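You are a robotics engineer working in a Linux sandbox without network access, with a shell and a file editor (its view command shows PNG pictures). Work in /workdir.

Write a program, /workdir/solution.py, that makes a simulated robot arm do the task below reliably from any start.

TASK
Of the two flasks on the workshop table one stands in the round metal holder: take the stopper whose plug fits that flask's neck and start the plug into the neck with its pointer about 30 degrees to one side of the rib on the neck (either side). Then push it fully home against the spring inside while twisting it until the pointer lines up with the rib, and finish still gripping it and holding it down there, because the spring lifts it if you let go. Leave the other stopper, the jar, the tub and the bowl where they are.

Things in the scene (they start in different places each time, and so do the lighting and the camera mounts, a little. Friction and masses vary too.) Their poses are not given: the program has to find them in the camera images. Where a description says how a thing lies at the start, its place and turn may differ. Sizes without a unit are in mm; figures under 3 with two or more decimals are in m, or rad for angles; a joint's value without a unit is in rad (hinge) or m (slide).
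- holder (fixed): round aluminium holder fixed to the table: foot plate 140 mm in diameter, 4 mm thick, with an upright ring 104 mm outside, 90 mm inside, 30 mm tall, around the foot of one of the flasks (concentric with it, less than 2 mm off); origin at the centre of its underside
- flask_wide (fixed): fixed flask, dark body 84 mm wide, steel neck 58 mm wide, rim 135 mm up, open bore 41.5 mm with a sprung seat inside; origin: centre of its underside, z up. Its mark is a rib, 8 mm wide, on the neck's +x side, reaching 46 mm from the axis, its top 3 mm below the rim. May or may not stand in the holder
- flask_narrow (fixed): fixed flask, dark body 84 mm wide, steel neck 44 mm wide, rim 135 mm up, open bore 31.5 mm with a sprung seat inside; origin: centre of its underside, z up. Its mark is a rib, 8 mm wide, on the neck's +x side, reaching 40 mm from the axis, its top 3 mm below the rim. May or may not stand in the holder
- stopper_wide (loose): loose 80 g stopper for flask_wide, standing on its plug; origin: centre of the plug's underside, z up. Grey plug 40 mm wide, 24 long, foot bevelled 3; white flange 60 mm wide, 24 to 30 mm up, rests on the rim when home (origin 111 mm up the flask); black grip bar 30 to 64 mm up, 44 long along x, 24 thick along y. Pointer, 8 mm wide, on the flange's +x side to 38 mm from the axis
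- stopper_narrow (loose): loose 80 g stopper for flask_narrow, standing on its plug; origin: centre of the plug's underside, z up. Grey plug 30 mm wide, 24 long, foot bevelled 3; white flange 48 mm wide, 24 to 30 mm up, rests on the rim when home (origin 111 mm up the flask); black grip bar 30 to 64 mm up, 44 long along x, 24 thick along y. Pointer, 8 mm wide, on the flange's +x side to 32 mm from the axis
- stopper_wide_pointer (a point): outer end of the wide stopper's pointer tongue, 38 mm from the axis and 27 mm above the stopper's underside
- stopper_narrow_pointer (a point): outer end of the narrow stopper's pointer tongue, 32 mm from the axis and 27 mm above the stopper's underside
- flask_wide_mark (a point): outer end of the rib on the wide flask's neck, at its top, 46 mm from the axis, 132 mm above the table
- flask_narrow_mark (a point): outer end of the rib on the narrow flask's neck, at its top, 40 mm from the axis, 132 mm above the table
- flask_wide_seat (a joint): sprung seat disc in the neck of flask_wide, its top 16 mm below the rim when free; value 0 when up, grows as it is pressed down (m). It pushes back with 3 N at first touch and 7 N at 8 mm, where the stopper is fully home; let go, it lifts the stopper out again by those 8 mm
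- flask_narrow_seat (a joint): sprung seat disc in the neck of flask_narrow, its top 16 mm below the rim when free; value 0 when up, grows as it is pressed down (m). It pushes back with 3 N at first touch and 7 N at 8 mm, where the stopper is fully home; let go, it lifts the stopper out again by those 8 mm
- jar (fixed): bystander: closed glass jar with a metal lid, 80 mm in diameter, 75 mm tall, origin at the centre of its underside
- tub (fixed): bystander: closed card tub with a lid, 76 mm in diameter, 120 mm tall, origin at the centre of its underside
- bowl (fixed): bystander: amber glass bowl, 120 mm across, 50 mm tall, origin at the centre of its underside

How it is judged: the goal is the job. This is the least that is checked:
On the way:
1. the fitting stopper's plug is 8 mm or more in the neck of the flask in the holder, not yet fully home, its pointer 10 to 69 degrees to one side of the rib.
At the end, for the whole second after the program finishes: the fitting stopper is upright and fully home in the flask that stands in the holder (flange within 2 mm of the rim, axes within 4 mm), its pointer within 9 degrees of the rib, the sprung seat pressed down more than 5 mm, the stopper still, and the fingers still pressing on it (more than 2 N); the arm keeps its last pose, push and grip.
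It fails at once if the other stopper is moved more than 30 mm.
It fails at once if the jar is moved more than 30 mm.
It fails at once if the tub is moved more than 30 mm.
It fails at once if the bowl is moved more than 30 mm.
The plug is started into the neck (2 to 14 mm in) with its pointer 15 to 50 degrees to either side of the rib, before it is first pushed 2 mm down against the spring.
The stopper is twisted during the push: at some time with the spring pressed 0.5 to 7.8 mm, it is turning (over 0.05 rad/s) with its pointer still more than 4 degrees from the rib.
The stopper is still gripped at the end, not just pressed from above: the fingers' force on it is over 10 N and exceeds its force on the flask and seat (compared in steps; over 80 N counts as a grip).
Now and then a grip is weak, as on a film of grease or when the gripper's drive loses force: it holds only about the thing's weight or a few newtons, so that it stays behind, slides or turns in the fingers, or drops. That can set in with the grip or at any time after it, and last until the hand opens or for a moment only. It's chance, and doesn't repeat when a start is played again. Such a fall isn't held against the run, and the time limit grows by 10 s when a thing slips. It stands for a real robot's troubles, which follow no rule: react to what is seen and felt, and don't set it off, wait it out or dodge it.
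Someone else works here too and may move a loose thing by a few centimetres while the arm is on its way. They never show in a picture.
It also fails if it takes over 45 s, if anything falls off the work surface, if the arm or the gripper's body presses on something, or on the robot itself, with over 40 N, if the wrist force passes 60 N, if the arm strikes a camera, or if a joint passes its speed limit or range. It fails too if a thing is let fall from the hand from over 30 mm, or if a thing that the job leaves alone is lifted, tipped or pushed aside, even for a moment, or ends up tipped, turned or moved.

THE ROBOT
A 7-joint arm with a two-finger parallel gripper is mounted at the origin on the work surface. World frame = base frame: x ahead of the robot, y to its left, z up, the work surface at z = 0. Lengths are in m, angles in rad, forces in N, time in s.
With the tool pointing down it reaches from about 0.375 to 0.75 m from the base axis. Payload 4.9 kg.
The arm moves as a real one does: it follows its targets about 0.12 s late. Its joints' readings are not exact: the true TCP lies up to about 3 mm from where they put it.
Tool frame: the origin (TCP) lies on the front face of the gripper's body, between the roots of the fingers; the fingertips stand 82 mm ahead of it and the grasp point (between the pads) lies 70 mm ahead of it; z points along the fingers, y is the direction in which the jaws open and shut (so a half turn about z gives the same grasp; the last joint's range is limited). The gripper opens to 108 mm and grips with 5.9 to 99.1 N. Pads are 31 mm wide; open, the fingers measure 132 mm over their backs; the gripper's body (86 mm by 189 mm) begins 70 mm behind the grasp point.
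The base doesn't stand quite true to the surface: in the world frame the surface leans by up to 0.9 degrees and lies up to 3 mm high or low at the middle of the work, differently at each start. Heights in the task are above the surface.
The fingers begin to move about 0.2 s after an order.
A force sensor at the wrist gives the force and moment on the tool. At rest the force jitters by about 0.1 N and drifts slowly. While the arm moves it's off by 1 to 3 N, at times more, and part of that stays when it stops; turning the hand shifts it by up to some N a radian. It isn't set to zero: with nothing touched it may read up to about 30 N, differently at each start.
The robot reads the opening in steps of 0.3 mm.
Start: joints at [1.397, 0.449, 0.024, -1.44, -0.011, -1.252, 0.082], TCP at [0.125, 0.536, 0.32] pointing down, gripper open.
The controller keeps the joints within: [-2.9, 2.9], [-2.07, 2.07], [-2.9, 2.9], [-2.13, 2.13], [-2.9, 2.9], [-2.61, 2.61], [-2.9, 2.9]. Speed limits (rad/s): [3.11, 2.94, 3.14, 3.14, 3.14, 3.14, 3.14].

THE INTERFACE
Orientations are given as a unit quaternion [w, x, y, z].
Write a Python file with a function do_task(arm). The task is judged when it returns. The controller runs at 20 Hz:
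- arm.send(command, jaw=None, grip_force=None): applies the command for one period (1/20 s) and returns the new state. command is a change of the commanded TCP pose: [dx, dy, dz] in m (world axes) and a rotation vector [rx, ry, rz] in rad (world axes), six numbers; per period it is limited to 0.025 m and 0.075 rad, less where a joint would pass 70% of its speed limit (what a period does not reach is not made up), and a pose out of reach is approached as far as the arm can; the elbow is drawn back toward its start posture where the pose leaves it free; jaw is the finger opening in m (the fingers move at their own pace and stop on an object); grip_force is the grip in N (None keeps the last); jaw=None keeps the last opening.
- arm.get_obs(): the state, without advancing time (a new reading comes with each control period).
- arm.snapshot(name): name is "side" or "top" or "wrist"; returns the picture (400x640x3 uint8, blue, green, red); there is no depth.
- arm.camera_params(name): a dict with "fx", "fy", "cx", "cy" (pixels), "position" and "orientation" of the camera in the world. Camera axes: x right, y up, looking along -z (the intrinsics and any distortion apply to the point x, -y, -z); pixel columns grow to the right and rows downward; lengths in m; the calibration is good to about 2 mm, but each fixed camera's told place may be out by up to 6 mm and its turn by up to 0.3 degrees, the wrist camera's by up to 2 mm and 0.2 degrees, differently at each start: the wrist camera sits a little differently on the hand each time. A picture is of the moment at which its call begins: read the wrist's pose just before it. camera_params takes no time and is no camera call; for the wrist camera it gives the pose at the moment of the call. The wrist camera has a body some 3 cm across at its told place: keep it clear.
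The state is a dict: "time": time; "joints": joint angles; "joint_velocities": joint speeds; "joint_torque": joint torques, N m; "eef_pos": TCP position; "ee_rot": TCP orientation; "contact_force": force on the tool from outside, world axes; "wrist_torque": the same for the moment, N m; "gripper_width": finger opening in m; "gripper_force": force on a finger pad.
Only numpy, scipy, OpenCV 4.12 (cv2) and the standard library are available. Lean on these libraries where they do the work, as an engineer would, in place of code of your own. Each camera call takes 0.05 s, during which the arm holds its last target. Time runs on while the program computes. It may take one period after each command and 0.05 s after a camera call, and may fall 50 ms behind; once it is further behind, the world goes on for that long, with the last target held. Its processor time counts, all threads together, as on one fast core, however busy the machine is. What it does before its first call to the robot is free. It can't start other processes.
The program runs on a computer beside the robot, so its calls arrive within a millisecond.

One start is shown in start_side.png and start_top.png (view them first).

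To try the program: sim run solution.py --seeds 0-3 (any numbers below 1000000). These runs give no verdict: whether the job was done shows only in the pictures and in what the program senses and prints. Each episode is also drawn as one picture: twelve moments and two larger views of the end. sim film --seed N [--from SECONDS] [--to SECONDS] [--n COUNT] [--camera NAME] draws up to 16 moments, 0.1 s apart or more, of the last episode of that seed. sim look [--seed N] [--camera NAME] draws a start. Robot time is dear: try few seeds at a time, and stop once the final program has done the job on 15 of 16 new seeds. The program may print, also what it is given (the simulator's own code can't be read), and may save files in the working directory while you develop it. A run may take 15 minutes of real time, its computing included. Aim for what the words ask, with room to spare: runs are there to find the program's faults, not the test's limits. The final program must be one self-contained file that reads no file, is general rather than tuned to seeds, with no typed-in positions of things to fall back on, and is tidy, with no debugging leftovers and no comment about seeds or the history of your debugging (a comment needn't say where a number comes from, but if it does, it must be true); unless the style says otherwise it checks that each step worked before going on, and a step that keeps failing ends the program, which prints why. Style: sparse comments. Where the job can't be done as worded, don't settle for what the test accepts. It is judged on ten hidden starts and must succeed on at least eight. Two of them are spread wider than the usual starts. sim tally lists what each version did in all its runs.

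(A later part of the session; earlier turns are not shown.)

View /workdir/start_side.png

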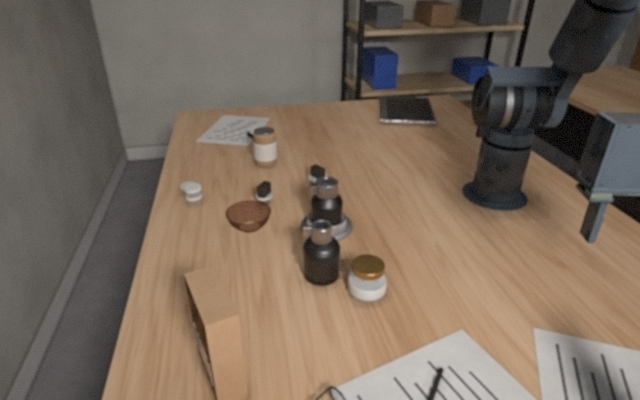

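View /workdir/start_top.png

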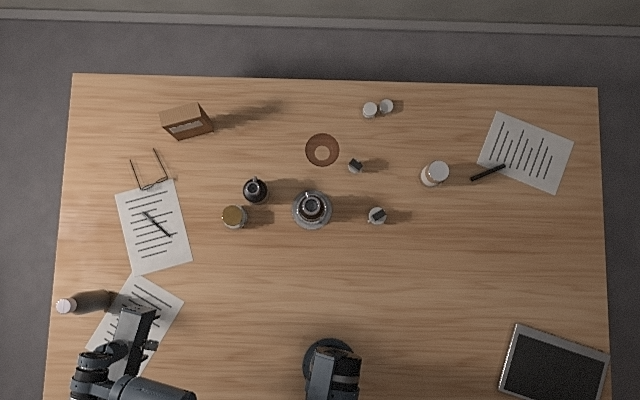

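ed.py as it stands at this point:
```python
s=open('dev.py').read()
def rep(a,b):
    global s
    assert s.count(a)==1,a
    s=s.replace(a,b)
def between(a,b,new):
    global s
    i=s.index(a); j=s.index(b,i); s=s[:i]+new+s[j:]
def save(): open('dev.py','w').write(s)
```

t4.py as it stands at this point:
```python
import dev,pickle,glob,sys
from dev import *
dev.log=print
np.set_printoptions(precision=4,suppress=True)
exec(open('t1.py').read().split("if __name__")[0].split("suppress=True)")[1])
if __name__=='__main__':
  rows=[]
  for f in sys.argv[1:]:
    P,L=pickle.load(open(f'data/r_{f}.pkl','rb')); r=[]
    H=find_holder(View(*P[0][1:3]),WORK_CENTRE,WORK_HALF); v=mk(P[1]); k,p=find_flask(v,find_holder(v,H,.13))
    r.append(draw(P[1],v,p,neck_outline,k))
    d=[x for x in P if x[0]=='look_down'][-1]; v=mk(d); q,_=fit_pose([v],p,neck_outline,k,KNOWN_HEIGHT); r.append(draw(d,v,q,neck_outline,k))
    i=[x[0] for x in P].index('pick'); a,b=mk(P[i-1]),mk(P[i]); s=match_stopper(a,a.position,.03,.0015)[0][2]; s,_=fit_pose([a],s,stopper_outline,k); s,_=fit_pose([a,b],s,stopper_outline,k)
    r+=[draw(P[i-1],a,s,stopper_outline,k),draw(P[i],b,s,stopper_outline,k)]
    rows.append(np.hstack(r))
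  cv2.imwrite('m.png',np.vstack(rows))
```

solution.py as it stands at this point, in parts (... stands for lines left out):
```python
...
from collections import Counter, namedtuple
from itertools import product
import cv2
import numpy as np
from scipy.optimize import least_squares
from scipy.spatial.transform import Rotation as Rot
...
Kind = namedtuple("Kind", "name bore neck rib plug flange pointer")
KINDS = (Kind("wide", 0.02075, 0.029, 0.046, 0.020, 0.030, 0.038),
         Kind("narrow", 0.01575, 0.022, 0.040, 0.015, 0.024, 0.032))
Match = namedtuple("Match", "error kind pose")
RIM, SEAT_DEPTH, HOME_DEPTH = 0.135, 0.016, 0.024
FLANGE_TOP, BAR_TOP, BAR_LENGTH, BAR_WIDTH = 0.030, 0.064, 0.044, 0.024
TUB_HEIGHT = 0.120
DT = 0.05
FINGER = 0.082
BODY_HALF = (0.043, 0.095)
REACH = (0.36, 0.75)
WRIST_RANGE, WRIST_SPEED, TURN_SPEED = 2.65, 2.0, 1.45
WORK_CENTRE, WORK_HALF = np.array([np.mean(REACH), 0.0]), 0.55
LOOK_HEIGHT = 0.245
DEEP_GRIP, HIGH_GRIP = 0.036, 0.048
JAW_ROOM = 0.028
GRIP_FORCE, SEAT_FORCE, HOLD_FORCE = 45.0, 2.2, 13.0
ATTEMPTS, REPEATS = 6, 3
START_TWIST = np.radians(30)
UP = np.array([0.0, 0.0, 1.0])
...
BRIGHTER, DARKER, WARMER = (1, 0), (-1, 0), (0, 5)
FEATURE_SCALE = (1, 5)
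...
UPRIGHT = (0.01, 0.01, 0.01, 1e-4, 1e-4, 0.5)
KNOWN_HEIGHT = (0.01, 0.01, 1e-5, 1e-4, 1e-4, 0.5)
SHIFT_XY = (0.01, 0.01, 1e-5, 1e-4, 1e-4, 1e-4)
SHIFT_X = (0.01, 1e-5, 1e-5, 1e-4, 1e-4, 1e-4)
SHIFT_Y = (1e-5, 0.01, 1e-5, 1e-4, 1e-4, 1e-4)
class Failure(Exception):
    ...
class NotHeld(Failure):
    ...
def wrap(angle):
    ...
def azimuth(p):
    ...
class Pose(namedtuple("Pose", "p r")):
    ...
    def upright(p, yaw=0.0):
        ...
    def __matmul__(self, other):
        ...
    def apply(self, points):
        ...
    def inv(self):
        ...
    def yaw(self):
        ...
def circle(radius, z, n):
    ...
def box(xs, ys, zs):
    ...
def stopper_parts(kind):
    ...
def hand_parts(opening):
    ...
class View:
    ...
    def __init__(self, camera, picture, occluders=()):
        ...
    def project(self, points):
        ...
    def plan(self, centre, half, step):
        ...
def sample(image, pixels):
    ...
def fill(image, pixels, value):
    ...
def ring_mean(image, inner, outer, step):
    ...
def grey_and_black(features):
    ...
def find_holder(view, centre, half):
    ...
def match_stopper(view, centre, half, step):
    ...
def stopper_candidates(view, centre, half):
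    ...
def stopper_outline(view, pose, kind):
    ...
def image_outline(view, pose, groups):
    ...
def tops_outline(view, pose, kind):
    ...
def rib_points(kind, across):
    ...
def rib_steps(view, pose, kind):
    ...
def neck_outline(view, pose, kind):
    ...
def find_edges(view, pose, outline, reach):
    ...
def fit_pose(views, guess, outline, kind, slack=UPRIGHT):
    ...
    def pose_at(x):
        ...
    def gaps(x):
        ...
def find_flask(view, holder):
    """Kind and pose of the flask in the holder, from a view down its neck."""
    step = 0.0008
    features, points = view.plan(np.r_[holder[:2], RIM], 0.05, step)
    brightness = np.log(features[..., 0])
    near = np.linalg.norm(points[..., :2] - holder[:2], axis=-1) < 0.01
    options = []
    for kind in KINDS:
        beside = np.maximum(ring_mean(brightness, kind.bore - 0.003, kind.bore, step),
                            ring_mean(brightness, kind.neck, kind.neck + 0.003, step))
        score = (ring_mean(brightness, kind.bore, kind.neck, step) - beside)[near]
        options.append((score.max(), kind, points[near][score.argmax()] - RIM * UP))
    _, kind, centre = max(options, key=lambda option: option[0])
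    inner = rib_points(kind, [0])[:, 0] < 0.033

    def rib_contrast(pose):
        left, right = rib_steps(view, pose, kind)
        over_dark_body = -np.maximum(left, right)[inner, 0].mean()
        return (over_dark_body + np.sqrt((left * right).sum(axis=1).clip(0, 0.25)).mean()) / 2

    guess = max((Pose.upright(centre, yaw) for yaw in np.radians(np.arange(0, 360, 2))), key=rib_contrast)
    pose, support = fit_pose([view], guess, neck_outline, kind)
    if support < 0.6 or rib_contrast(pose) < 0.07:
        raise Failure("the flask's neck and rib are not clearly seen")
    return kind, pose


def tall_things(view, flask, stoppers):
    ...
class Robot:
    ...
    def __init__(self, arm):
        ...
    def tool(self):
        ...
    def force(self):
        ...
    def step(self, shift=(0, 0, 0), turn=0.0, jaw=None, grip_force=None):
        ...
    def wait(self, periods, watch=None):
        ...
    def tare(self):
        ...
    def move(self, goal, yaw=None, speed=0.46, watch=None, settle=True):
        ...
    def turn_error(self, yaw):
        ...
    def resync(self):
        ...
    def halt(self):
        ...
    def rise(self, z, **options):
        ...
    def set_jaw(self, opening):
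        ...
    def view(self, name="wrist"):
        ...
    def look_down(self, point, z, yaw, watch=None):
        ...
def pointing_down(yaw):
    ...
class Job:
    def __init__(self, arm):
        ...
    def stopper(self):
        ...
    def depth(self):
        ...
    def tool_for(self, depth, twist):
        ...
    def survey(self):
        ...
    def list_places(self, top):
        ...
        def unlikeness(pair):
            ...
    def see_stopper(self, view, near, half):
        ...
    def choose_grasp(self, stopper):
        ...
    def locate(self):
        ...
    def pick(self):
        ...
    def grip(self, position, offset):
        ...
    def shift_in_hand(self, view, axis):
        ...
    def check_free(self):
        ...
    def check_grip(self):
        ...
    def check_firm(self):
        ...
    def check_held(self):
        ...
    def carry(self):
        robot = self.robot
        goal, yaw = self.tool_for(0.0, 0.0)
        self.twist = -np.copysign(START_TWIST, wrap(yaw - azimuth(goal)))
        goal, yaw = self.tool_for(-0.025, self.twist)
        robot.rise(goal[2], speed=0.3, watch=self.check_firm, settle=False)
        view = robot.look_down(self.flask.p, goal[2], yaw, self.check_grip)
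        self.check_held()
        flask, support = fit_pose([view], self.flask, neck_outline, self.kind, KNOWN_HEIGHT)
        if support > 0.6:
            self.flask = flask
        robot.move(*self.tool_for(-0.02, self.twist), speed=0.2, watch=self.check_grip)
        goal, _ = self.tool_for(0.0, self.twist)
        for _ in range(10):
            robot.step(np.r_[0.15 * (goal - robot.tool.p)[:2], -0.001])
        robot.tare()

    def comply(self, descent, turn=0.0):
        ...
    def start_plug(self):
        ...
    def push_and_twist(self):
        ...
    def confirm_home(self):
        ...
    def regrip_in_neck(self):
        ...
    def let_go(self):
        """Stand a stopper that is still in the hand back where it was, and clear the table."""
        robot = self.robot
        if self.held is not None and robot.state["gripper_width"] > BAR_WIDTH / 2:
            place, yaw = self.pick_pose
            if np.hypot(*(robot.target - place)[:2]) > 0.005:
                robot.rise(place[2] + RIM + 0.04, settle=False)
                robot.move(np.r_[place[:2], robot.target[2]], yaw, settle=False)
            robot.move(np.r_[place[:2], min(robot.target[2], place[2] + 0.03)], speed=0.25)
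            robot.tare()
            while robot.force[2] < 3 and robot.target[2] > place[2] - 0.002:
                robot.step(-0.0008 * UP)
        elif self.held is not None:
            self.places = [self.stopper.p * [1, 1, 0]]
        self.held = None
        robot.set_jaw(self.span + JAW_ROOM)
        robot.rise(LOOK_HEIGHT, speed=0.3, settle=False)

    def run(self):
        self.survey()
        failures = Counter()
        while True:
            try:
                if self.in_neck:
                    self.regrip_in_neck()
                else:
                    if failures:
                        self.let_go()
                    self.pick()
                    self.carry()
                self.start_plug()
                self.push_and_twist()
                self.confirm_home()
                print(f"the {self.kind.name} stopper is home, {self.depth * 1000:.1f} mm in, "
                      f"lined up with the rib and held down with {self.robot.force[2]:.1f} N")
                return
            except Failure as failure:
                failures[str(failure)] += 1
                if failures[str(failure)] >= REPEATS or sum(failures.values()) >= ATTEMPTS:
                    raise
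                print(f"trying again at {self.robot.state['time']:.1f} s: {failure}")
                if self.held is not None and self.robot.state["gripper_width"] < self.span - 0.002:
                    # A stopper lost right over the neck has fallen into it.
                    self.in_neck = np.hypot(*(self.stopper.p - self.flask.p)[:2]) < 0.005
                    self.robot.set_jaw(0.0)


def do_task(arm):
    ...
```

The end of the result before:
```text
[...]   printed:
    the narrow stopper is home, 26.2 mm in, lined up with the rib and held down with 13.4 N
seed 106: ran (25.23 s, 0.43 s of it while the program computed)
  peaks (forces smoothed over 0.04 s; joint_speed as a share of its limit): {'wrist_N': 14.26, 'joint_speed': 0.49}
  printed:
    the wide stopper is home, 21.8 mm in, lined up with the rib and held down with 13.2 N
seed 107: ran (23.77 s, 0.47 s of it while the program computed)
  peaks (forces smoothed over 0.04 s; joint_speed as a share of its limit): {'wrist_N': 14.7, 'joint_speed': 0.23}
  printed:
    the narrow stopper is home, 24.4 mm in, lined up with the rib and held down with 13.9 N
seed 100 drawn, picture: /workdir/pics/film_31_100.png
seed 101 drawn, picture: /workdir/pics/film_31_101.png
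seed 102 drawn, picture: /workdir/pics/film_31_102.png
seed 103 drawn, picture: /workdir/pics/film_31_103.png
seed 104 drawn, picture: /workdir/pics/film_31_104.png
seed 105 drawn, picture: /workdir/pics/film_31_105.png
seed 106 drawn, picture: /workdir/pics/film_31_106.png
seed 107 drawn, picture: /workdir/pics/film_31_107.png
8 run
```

```bash
cd /workdir; cat > ends.py <<'E'
import cv2,numpy as np,sys
I=[]
for f in sys.argv[1:]:
    i=cv2.resize(cv2.imread(f)[675:][150:310,210:370],None,fx=3,fy=3,interpolation=cv2.INTER_CUBIC); cv2.putText(i,f[-7:-4],(5,25),0,.8,(0,255,255),2); I.append(i)
cv2.imwrite('m.png',np.vstack([np.hstack(I[k:k+4]) for k in range(0,len(I),4)]))
E
python3 ends.py pics/film_31_10?.png; cat dev.py - > look.py <<'E'
def do_task(arm):
    global ARM; ARM=arm
    Job(arm).survey(); pickle.dump((PICS,LOG),open('data/s_104.pkl','wb'))
E
sim run look.py --seeds 104; python3 - <<'E'
import pickle,cv2,numpy as np
P,_=pickle.load(open('data/s_104.pkl','rb'))
cv2.imwrite('m2.png',np.hstack([cv2.resize(p[2][50:200,250:400],None,fx=4,fy=4,interpolation=cv2.INTER_CUBIC) for p in P[1:]]))
E
```

View /workdir/m.png

View /workdir/m2.png

```text
seed 104: ran (5.18 s, 0.33 s of it while the program computed)
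  peaks (forces smoothed over 0.04 s; joint_speed as a share of its limit): {'wrist_N': 1.07, 'joint_speed': 0.34}
  printed:
    looking again: the flask's neck and rib are not clearly seen
     3.55 flask [0.44, 0.11] 0.68 0.13 0.02 wide [ 0.6199  0.2627 -0.    ] -31.1
     3.88 places [(-0.07, [0.423, -0.207]), (0.52, [0.531, -0.123]), (0.59, [0.624, 0.411])]
seed 104 drawn, picture: /workdir/pics/film_32_104.png
1 run
```

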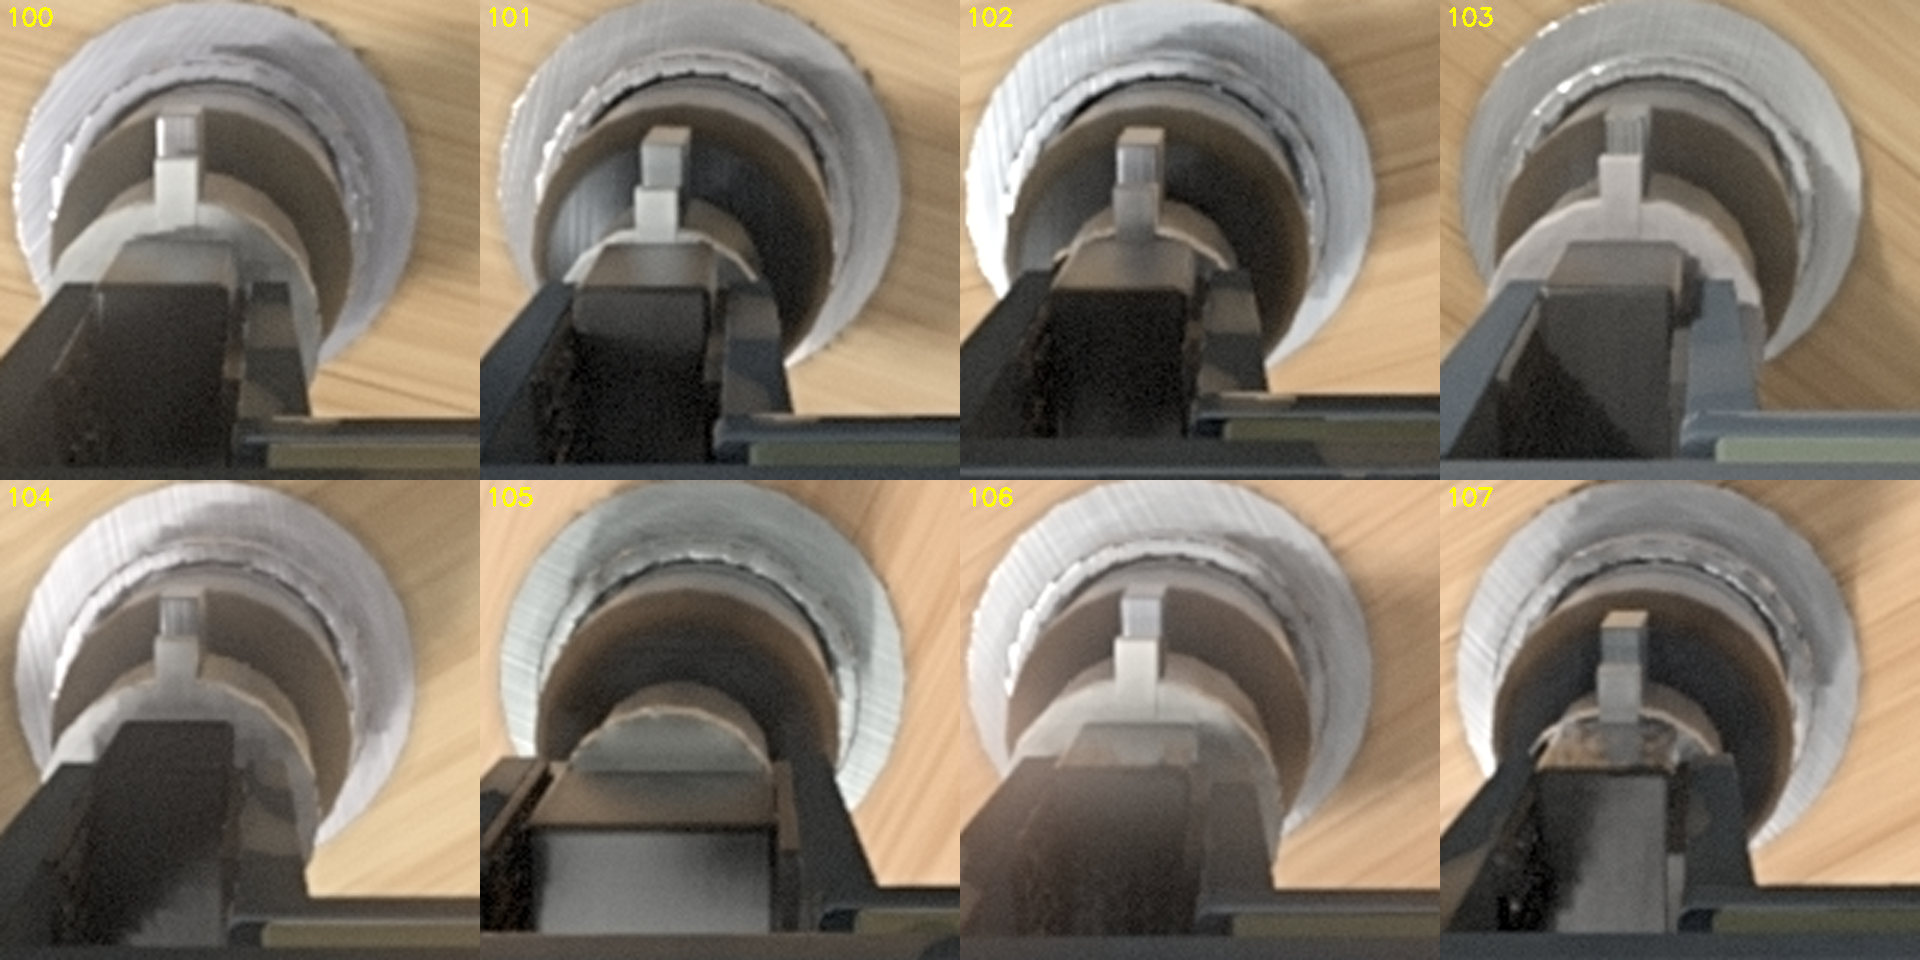

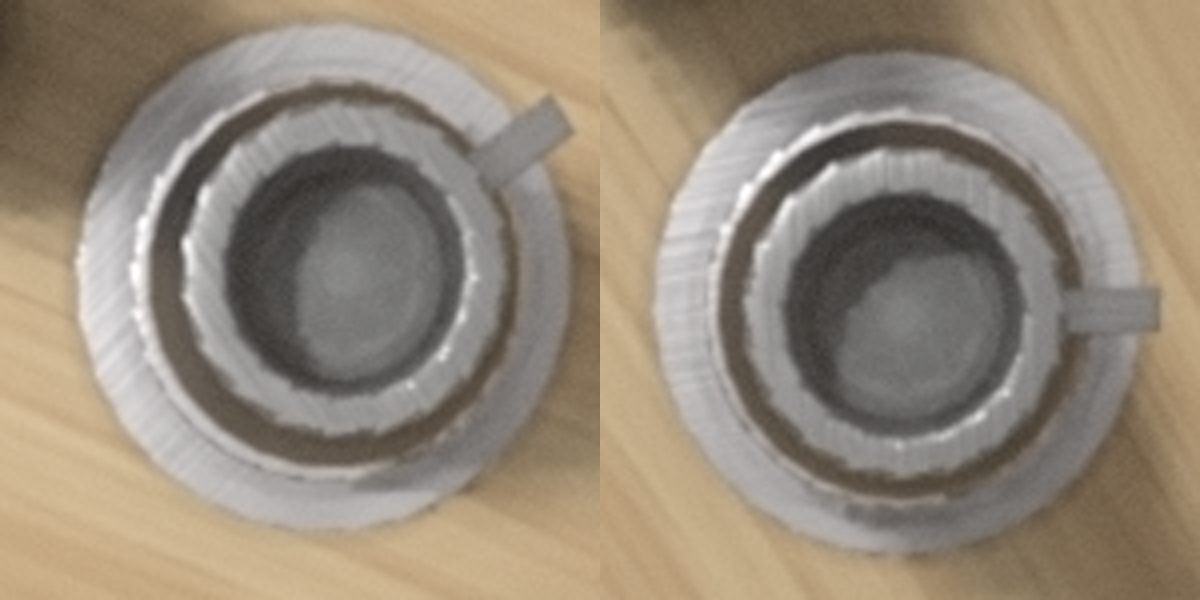

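```bash
cd /workdir; python3 - <<'E'
from ed import *
rep("over_dark_body = -np.maximum(left, right)[inner, 0].mean()","over_dark_body = -np.maximum(left, right)[inner, 0].clip(max=0).mean()")
rep("if support < 0.6 or rib_contrast(pose) < 0.07","if support < 0.45 or rib_contrast(pose) < 0.07")
rep("        if support > 0.6:\n            self.flask","        if support > 0.45:\n            self.flask")
rep("""                robot.step(-0.0008 * UP)
""","""                robot.step(-(0.001 if robot.target[2] > place[2] + 0.006 else 0.0005) * UP)
            robot.halt()
""")
rep("robot.target[2] > place[2] - 0.002:","robot.target[2] > place[2] - 0.001:")
rep('''f"the {self.kind.name} stopper is home, {self.depth * 1000:.1f} mm in, "''','''f"the {self.kind.name} stopper is home, about {self.depth * 1000:.0f} mm in, "''')
save()
E
cat > t7.py <<'E'
from t4 import *
for f in glob.glob('data/[rs]_*'):
    P,L=pickle.load(open(f,'rb')); H=find_holder(View(*P[0][1:3]),WORK_CENTRE,WORK_HALF)
    v=mk(P[1]); find_flask(v,find_holder(v,H,.13))
E
python3 t7.py && grep -v '#DBG' dev.py > solution.py && sim run solution.py --seeds 200-207
```

```text
flask [0.1, 0.77] 0.94 0.45 0.08 narrow [0.5562 0.0679 0.0018] -22.6
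flask [0.06, 0.68] 0.91 0.32 0.05 narrow [0.5289 0.1119 0.0015] 32.5
flask [0.58, 0.15] 0.78 0.29 0.04 wide [ 0.4407  0.0845 -0.0005] -15.7
flask [0.6, 0.16] 0.88 0.29 0.04 wide [ 0.5535  0.1252 -0.0008] 2.3
flask [0.11, 0.7] 0.88 0.4 0.08 narrow [0.4828 0.0755 0.0018] -17.3
flask [0.61, 0.15] 0.8 0.26 0.03 wide [ 0.4419  0.1947 -0.0013] -42.1
flask [0.47, 0.11] 0.76 0.29 0.03 wide [ 0.5993  0.2242 -0.002 ] 44.0
flask [0.1, 0.82] 0.97 0.27 0.08 narrow [ 0.4173  0.2507 -0.0008] 3.7
flask [0.45, 0.1] 0.85 0.29 0.04 wide [ 0.531   0.1252 -0.0007] 59.1
flask [0.57, 0.13] 0.93 0.23 0.04 wide [0.5989 0.2156 0.0031] -24.9
flask [0.4, 0.13] 0.65 0.12 0.03 wide [0.6192 0.2629 0.001 ] -31.0
flask [0.5, 0.15] 0.95 0.16 0.04 wide [ 0.5556  0.1629 -0.0009] -60.0
flask [0.49, 0.14] 0.95 0.25 0.03 wide [ 0.4757  0.2202 -0.0058] -65.1
flask [0.04, 0.61] 0.97 0.28 0.03 narrow [0.4098 0.2223 0.0025] 19.9
flask [0.4, 0.13] 0.78 0.26 0.03 wide [ 0.4238  0.2581 -0.0025] -22.8
flask [0.42, 0.15] 0.87 0.16 0.03 wide [0.5935 0.0876 0.0028] 3.3
seed 200: ran (26.47 s, 0.42 s of it while the program computed)
  peaks (forces smoothed over 0.04 s; joint_speed as a share of its limit): {'wrist_N': 13.21, 'joint_speed': 0.4}
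  printed:
    the wide stopper is home, about 23 mm in, lined up with the rib and held down with 14.2 N
seed 201: ran (38.9 s, 0.6 s of it while the program computed)
  peaks (forces smoothed over 0.04 s; joint_speed as a share of its limit): {'wrist_N': 14.03, 'joint_speed': 0.39}
  printed:
    trying again at 10.4 s: the grip has gone weak
    trying again at 18.0 s: the grip has gone weak
    the wide stopper is home, about 22 mm in, lined up with the rib and held down with 13.7 N
seed 202: ran (25.46 s, 0.46 s of it while the program computed)
  peaks (forces smoothed over 0.04 s; joint_speed as a share of its limit): {'wrist_N': 14.36, 'joint_speed': 0.4}
  printed:
    the narrow stopper is home, about 23 mm in, lined up with the rib and held down with 15.0 N
seed 203: ran (25.28 s, 0.43 s of it while the program computed)
  peaks (forces smoothed over 0.04 s; joint_speed as a share of its limit): {'wrist_N': 13.7, 'joint_speed': 0.41}; upsets: ['stopper_wide was moved 23 mm at 3.7 s']
  printed:
    the wide stopper is home, about 21 mm in, lined up with the rib and held down with 13.7 N
seed 204: ran (23.57 s, 0.42 s of it while the program computed)
  peaks (forces smoothed over 0.04 s; joint_speed as a share of its limit): {'wrist_N': 12.68, 'joint_speed': 0.51}
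  printed:
    the wide stopper is home, about 23 mm in, lined up with the rib and held down with 13.2 N
seed 205: ran (22.29 s, 0.44 s of it while the program computed)
  peaks (forces smoothed over 0.04 s; joint_speed as a share of its limit): {'wrist_N': 13.21, 'joint_speed': 0.37}; upsets: ['stopper_wide was moved 21 mm at 3.4 s']
  printed:
    the wide stopper is home, about 23 mm in, lined up with the rib and held down with 13.3 N
seed 206: ran (31.41 s, 0.51 s of it while the program computed)
  peaks (forces smoothed over 0.04 s; joint_speed as a share of its limit): {'wrist_N': 13.51, 'joint_speed': 0.52}
  printed:
    trying again at 10.8 s: the grip has gone weak
    the narrow stopper is home, about 25 mm in, lined up with the rib and held down with 13.6 N
seed 207: ran (31.09 s, 0.44 s of it while the program computed)
  peaks (forces smoothed over 0.04 s; joint_speed as a share of its limit): {'wrist_N': 13.96, 'joint_speed': 0.38}; upsets: ['stopper_wide was moved 16 mm at 2.1 s']
  printed:
    trying again at 21.3 s: the stopper slides in the fingers
    the narrow stopper is home, about 24 mm in, lined up with the rib and held down with 14.8 N
seed 200 drawn, picture: /workdir/pics/film_40_200.png
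seed 201 drawn, picture: /workdir/pics/film_40_201.png
seed 202 drawn, picture: /workdir/pics/film_40_202.png
seed 203 drawn, picture: /workdir/pics/film_40_203.png
seed 204 drawn, picture: /workdir/pics/film_40_204.png
seed 205 drawn, picture: /workdir/pics/film_40_205.png
seed 206 drawn, picture: /workdir/pics/film_40_206.png
seed 207 drawn, picture: /workdir/pics/film_40_207.png
8 run
```

```bash
cd /workdir; sim run solution.py --seeds 208-215; python3 ends.py $(for s in $(seq 200 215); do ls pics/film_*_$s.png; done); sim tally
```

View /workdir/m.png

```text
seed 208: ran (23.87 s, 0.47 s of it while the program computed)
  peaks (forces smoothed over 0.04 s; joint_speed as a share of its limit): {'wrist_N': 14.83, 'joint_speed': 0.52}
  printed:
    the narrow stopper is home, about 26 mm in, lined up with the rib and held down with 14.9 N
seed 209: ran (23.43 s, 0.68 s of it while the program computed)
  peaks (forces smoothed over 0.04 s; joint_speed as a share of its limit): {'wrist_N': 14.51, 'joint_speed': 0.33}
  printed:
    the narrow stopper is home, about 25 mm in, lined up with the rib and held down with 14.9 N
seed 210: ran (30.09 s, 0.44 s of it while the program computed)
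  peaks (forces smoothed over 0.04 s; joint_speed as a share of its limit): {'wrist_N': 15.17, 'joint_speed': 0.32}; upsets: ['stopper_wide was moved 23 mm at 4.1 s']
  printed:
    trying again at 8.8 s: the grip has gone weak
    the narrow stopper is home, about 25 mm in, lined up with the rib and held down with 14.8 N
seed 211: ran (41.88 s, 0.58 s of it while the program computed)
  peaks (forces smoothed over 0.04 s; joint_speed as a share of its limit): {'wrist_N': 13.77, 'joint_speed': 0.5}; upsets: ['stopper_wide was moved 22 mm at 4.0 s']
  printed:
    trying again at 11.1 s: the grip has gone weak
    trying again at 19.5 s: the grip has gone weak
    the wide stopper is home, about 25 mm in, lined up with the rib and held down with 13.7 N
seed 212: ran (23.52 s, 0.42 s of it while the program computed)
  peaks (forces smoothed over 0.04 s; joint_speed as a share of its limit): {'wrist_N': 14.2, 'joint_speed': 0.34}
  printed:
    the narrow stopper is home, about 24 mm in, lined up with the rib and held down with 14.7 N
seed 213: ran (24.04 s, 0.44 s of it while the program computed)
  peaks (forces smoothed over 0.04 s; joint_speed as a share of its limit): {'wrist_N': 12.74, 'joint_speed': 0.47}
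  printed:
    the wide stopper is home, about 22 mm in, lined up with the rib and held down with 13.4 N
seed 214: ran (26.16 s, 2.06 s of it while the program computed)
  peaks (forces smoothed over 0.04 s; joint_speed as a share of its limit): {'wrist_N': 1.71, 'joint_speed': 0.24}; upsets: ['stopper_wide was moved 24 mm at 3.3 s']
  printed:
    trying again at 6.4 s: the fitting stopper is not to be seen standing on the table
    trying again at 15.7 s: the fitting stopper is not to be seen standing on the table
    giving up: the fitting stopper is not to be seen standing on the table
seed 215: ran (24.61 s, 0.41 s of it while the program computed)
  peaks (forces smoothed over 0.04 s; joint_speed as a share of its limit): {'wrist_N': 13.81, 'joint_speed': 0.4}; upsets: ['stopper_wide was moved 25 mm at 3.5 s']
  printed:
    the wide stopper is home, about 22 mm in, lined up with the rib and held down with 14.5 N
seed 208 drawn, picture: /workdir/pics/film_48_208.png
seed 209 drawn, picture: /workdir/pics/film_48_209.png
seed 210 drawn, picture: /workdir/pics/film_48_210.png
seed 211 drawn, picture: /workdir/pics/film_48_211.png
seed 212 drawn, picture: /workdir/pics/film_48_212.png
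seed 213 drawn, picture: /workdir/pics/film_48_213.png
seed 214 drawn, picture: /workdir/pics/film_48_214.png
seed 215 drawn, picture: /workdir/pics/film_48_215.png
8 run
version 1, probe.py: 1 runs, on seeds 1; peak wrist force 0 N, highest fall 0 mm
version 2, collect.py: 3 runs, on seeds 5-7; peak wrist force 2 N, highest fall 0 mm
version 3, dev.py: 3 runs, on seeds 5-7; peak wrist force 15 N, highest fall 0 mm
version 4, dev.py: 6 runs, on seeds 7-12; peak wrist force 29 N, highest fall 0 mm
version 5, dev.py: 8 runs, on seeds 12-19; peak wrist force 18 N, highest fall 0 mm
version 6, reach.py: 1 runs, on seeds 5; peak wrist force 3 N, highest fall 0 mm
version 7, inj1.py: 1 runs, on seeds 5; peak wrist force 14 N, highest fall 4 mm
version 8, solution.py: 8 runs, on seeds 100-107; peak wrist force 28 N, highest fall 0 mm
version 9, look.py: 1 runs, on seeds 104; peak wrist force 1 N, highest fall 0 mm
version 10, solution.py as it stands: 16 runs, on seeds 200-215; peak wrist force 15 N, highest fall 0 mm
```

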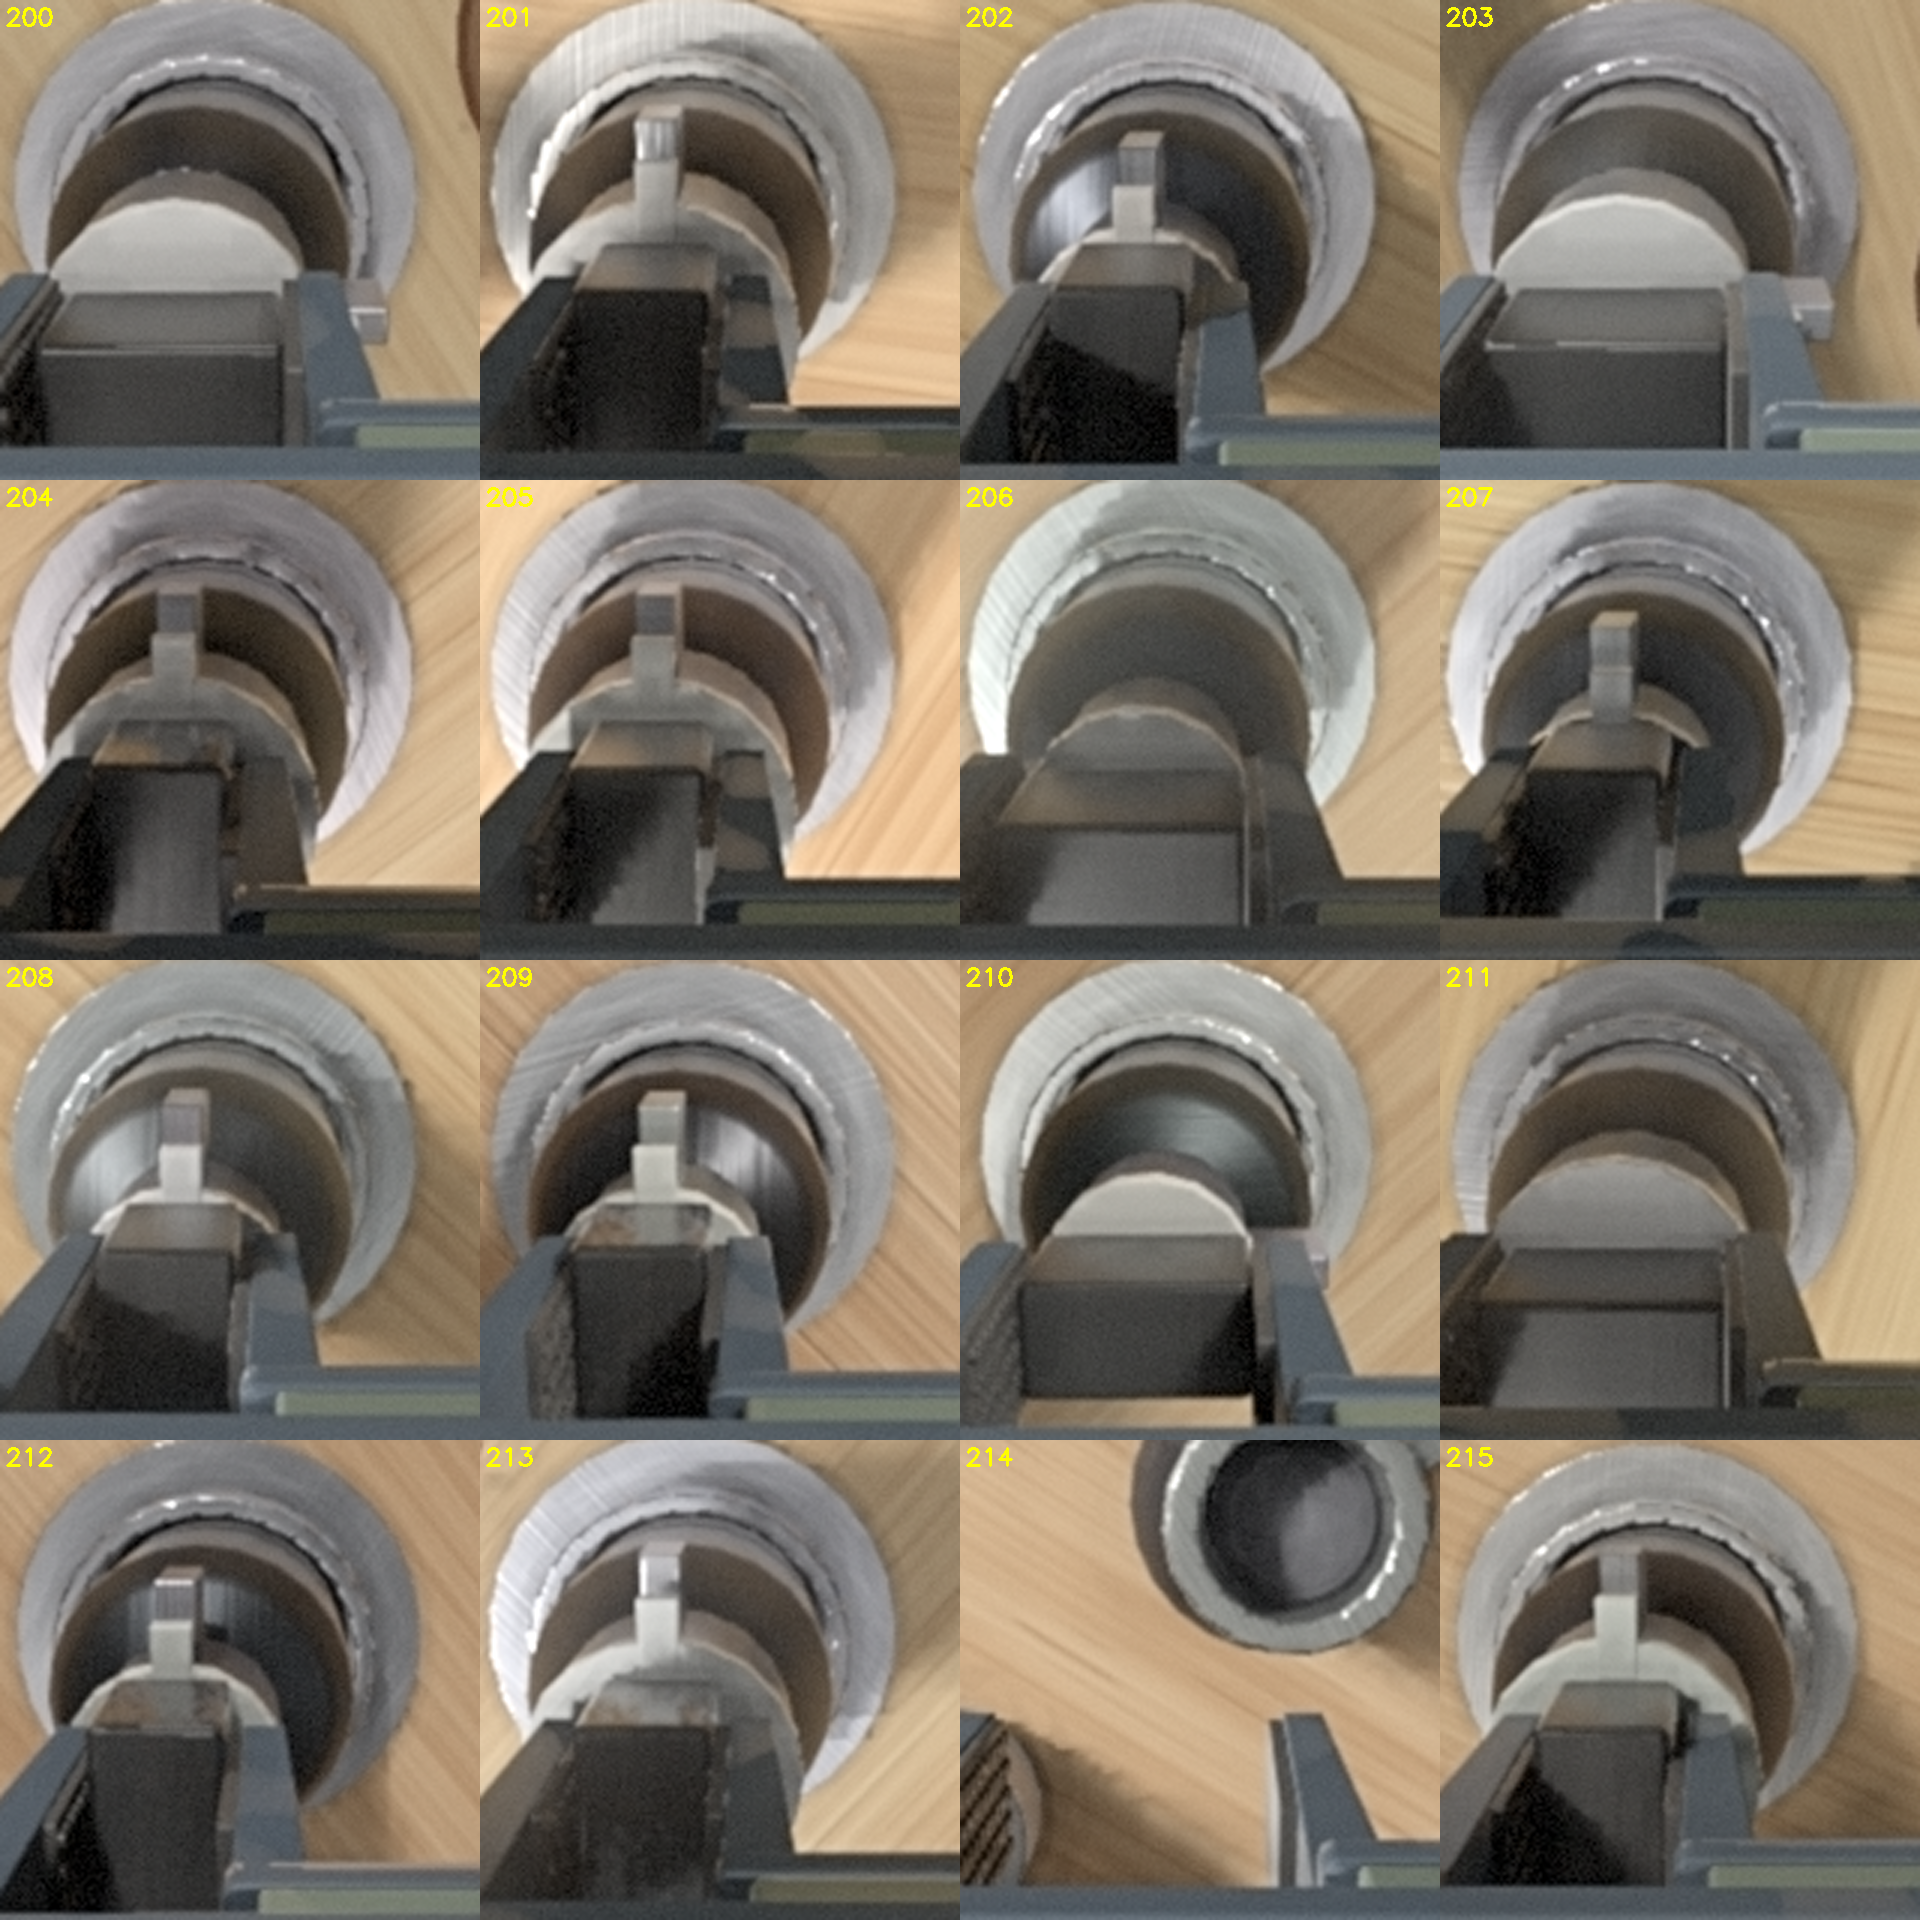

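```bash
cd /workdir; f=$(sim look --seed 214 --camera top | awk '{print $2}'); python3 - $f <<'E'
import sys
from solution import *
c={'fx': 493.98, 'fy': 493.98, 'cx': 321.3, 'cy': 198.8, 'position': [0.3534, 0.0535, 1.7205], 'orientation': [-0.6985, -0.046 ,  0.0442,  0.7128]}
i=cv2.imread(sys.argv[1]); v=View(c,i); print(sys.argv[1])
for a,b in stopper_candidates(v,WORK_CENTRE,WORK_HALF): print(round(a.error,2),round(b.error,2),a.kind.name,a.pose.p.round(3))
g,k=grey_and_black(v.features[110:300,200:470].copy())
T=[i[110:300,200:470]]+[cv2.cvtColor((x*255).astype('u1'),8) for x in (g,k)]
cv2.imwrite('m2.png',cv2.resize(np.hstack(T),None,fx=2.4,fy=2.4,interpolation=cv2.INTER_CUBIC))
E
```

View /workdir/m2.png

View /workdir/pics/film_48_214.png

```text
/workdir/pics/look_19.png
0.52 0.68 wide [0.648 0.399 0.   ]
0.24 0.33 wide [ 0.537 -0.057  0.   ]
0.78 1.0 narrow [ 0.636 -0.15   0.   ]
```

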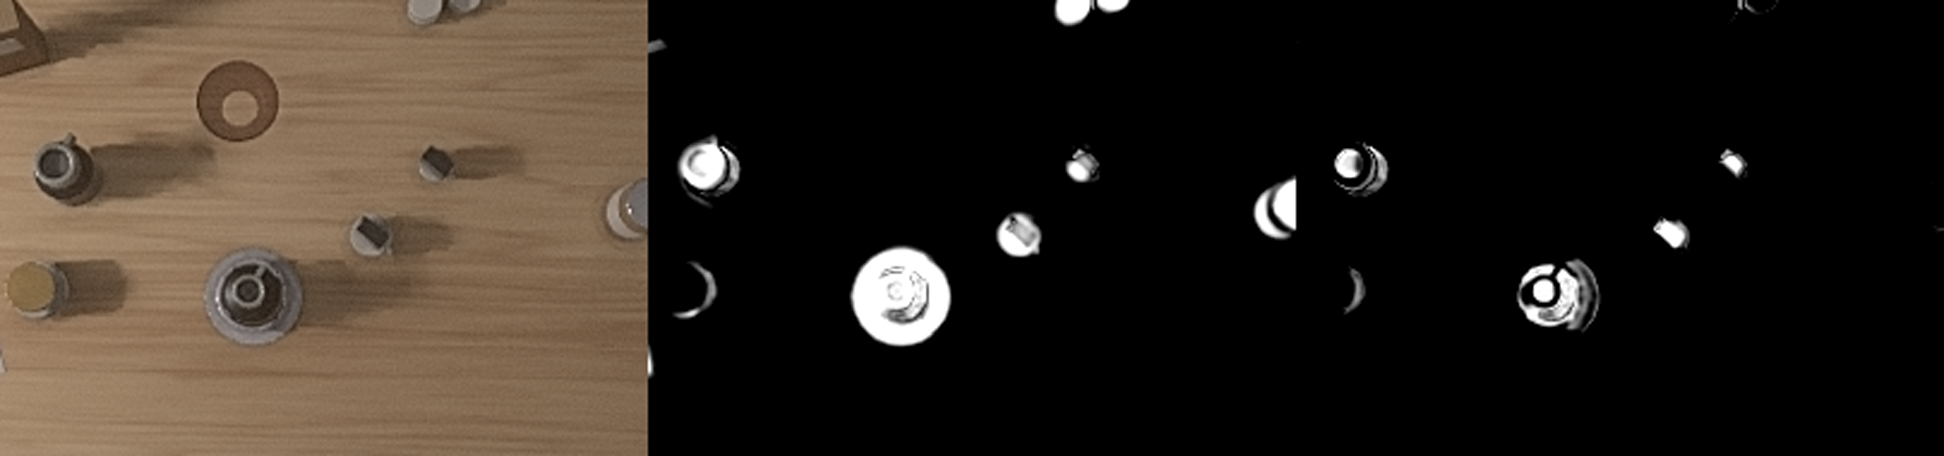

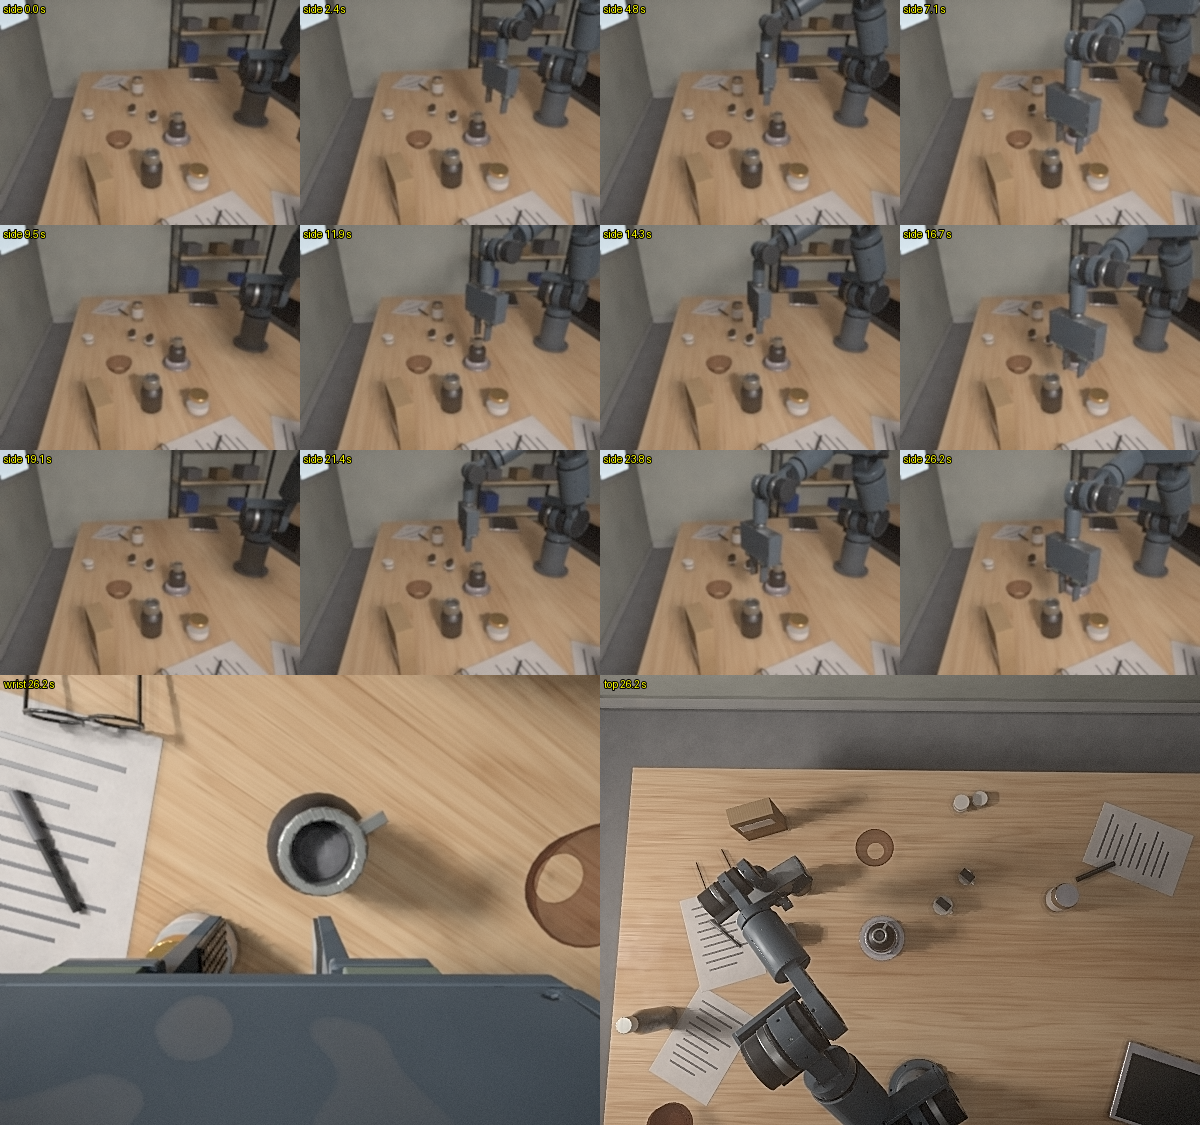

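```bash
cd /workdir; grep -nEi "dbg|pickle|seed|\blog\(|open\(" solution.py; sed -n 1,52p solution.py; rm -rf base.py collect.py ctl.py vis.py dev.py ed.py ends.py inj1.py look.py probe.py reach.py t[1-7].py m.png m2.png data __pycache__; ls; sim tally | tail -1
```

```text
322:    brightness = np.log(features[..., 0])
"""Put the fitting stopper into the flask in the holder, twist it home and hold it there."""
from collections import Counter, namedtuple
from itertools import product

import cv2
import numpy as np
from scipy.optimize import least_squares
from scipy.spatial.transform import Rotation as Rot

cv2.setNumThreads(1)

# Radii of a flask and of its stopper.
Kind = namedtuple("Kind", "name bore neck rib plug flange pointer")
KINDS = (Kind("wide", 0.02075, 0.029, 0.046, 0.020, 0.030, 0.038),
         Kind("narrow", 0.01575, 0.022, 0.040, 0.015, 0.024, 0.032))
Match = namedtuple("Match", "error kind pose")

RIM, SEAT_DEPTH, HOME_DEPTH = 0.135, 0.016, 0.024
FLANGE_TOP, BAR_TOP, BAR_LENGTH, BAR_WIDTH = 0.030, 0.064, 0.044, 0.024
TUB_HEIGHT = 0.120

DT = 0.05
FINGER = 0.082
BODY_HALF = (0.043, 0.095)
REACH = (0.36, 0.75)
WRIST_RANGE, WRIST_SPEED, TURN_SPEED = 2.65, 2.0, 1.45
WORK_CENTRE, WORK_HALF = np.array([np.mean(REACH), 0.0]), 0.55

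LOOK_HEIGHT = 0.245
DEEP_GRIP, HIGH_GRIP = 0.036, 0.048
JAW_ROOM = 0.028
GRIP_FORCE, SEAT_FORCE, HOLD_FORCE = 45.0, 2.2, 13.0
ATTEMPTS, REPEATS = 6, 3
START_TWIST = np.radians(30)

UP = np.array([0.0, 0.0, 1.0])

# How (brightness, warmth) change on crossing an outline outwards.
BRIGHTER, DARKER, WARMER = (1, 0), (-1, 0), (0, 5)
FEATURE_SCALE = (1, 5)

# How freely a fit may shift along and turn about the thing's own x, y and z.
UPRIGHT = (0.01, 0.01, 0.01, 1e-4, 1e-4, 0.5)
KNOWN_HEIGHT = (0.01, 0.01, 1e-5, 1e-4, 1e-4, 0.5)
SHIFT_XY = (0.01, 0.01, 1e-5, 1e-4, 1e-4, 1e-4)
SHIFT_X = (0.01, 1e-5, 1e-5, 1e-4, 1e-4, 1e-4)
SHIFT_Y = (1e-5, 0.01, 1e-5, 1e-4, 1e-4, 1e-4)


class Failure(Exception):
    """A step did not work."""

pics
solution.py
start_side.png
start_top.png
version 10, solution.py as it stands: 16 runs, on seeds 200-215; peak wrist force 15 N, highest fall 0 mm
```

```bash
cd /workdir; grep -c SHIFT_XY solution.py; sed -i '/^SHIFT_XY = /d' solution.py; grep -c SHIFT_XY solution.py; python3 -B -c "import solution; print('ok')"
```

```text
1
0
ok
```

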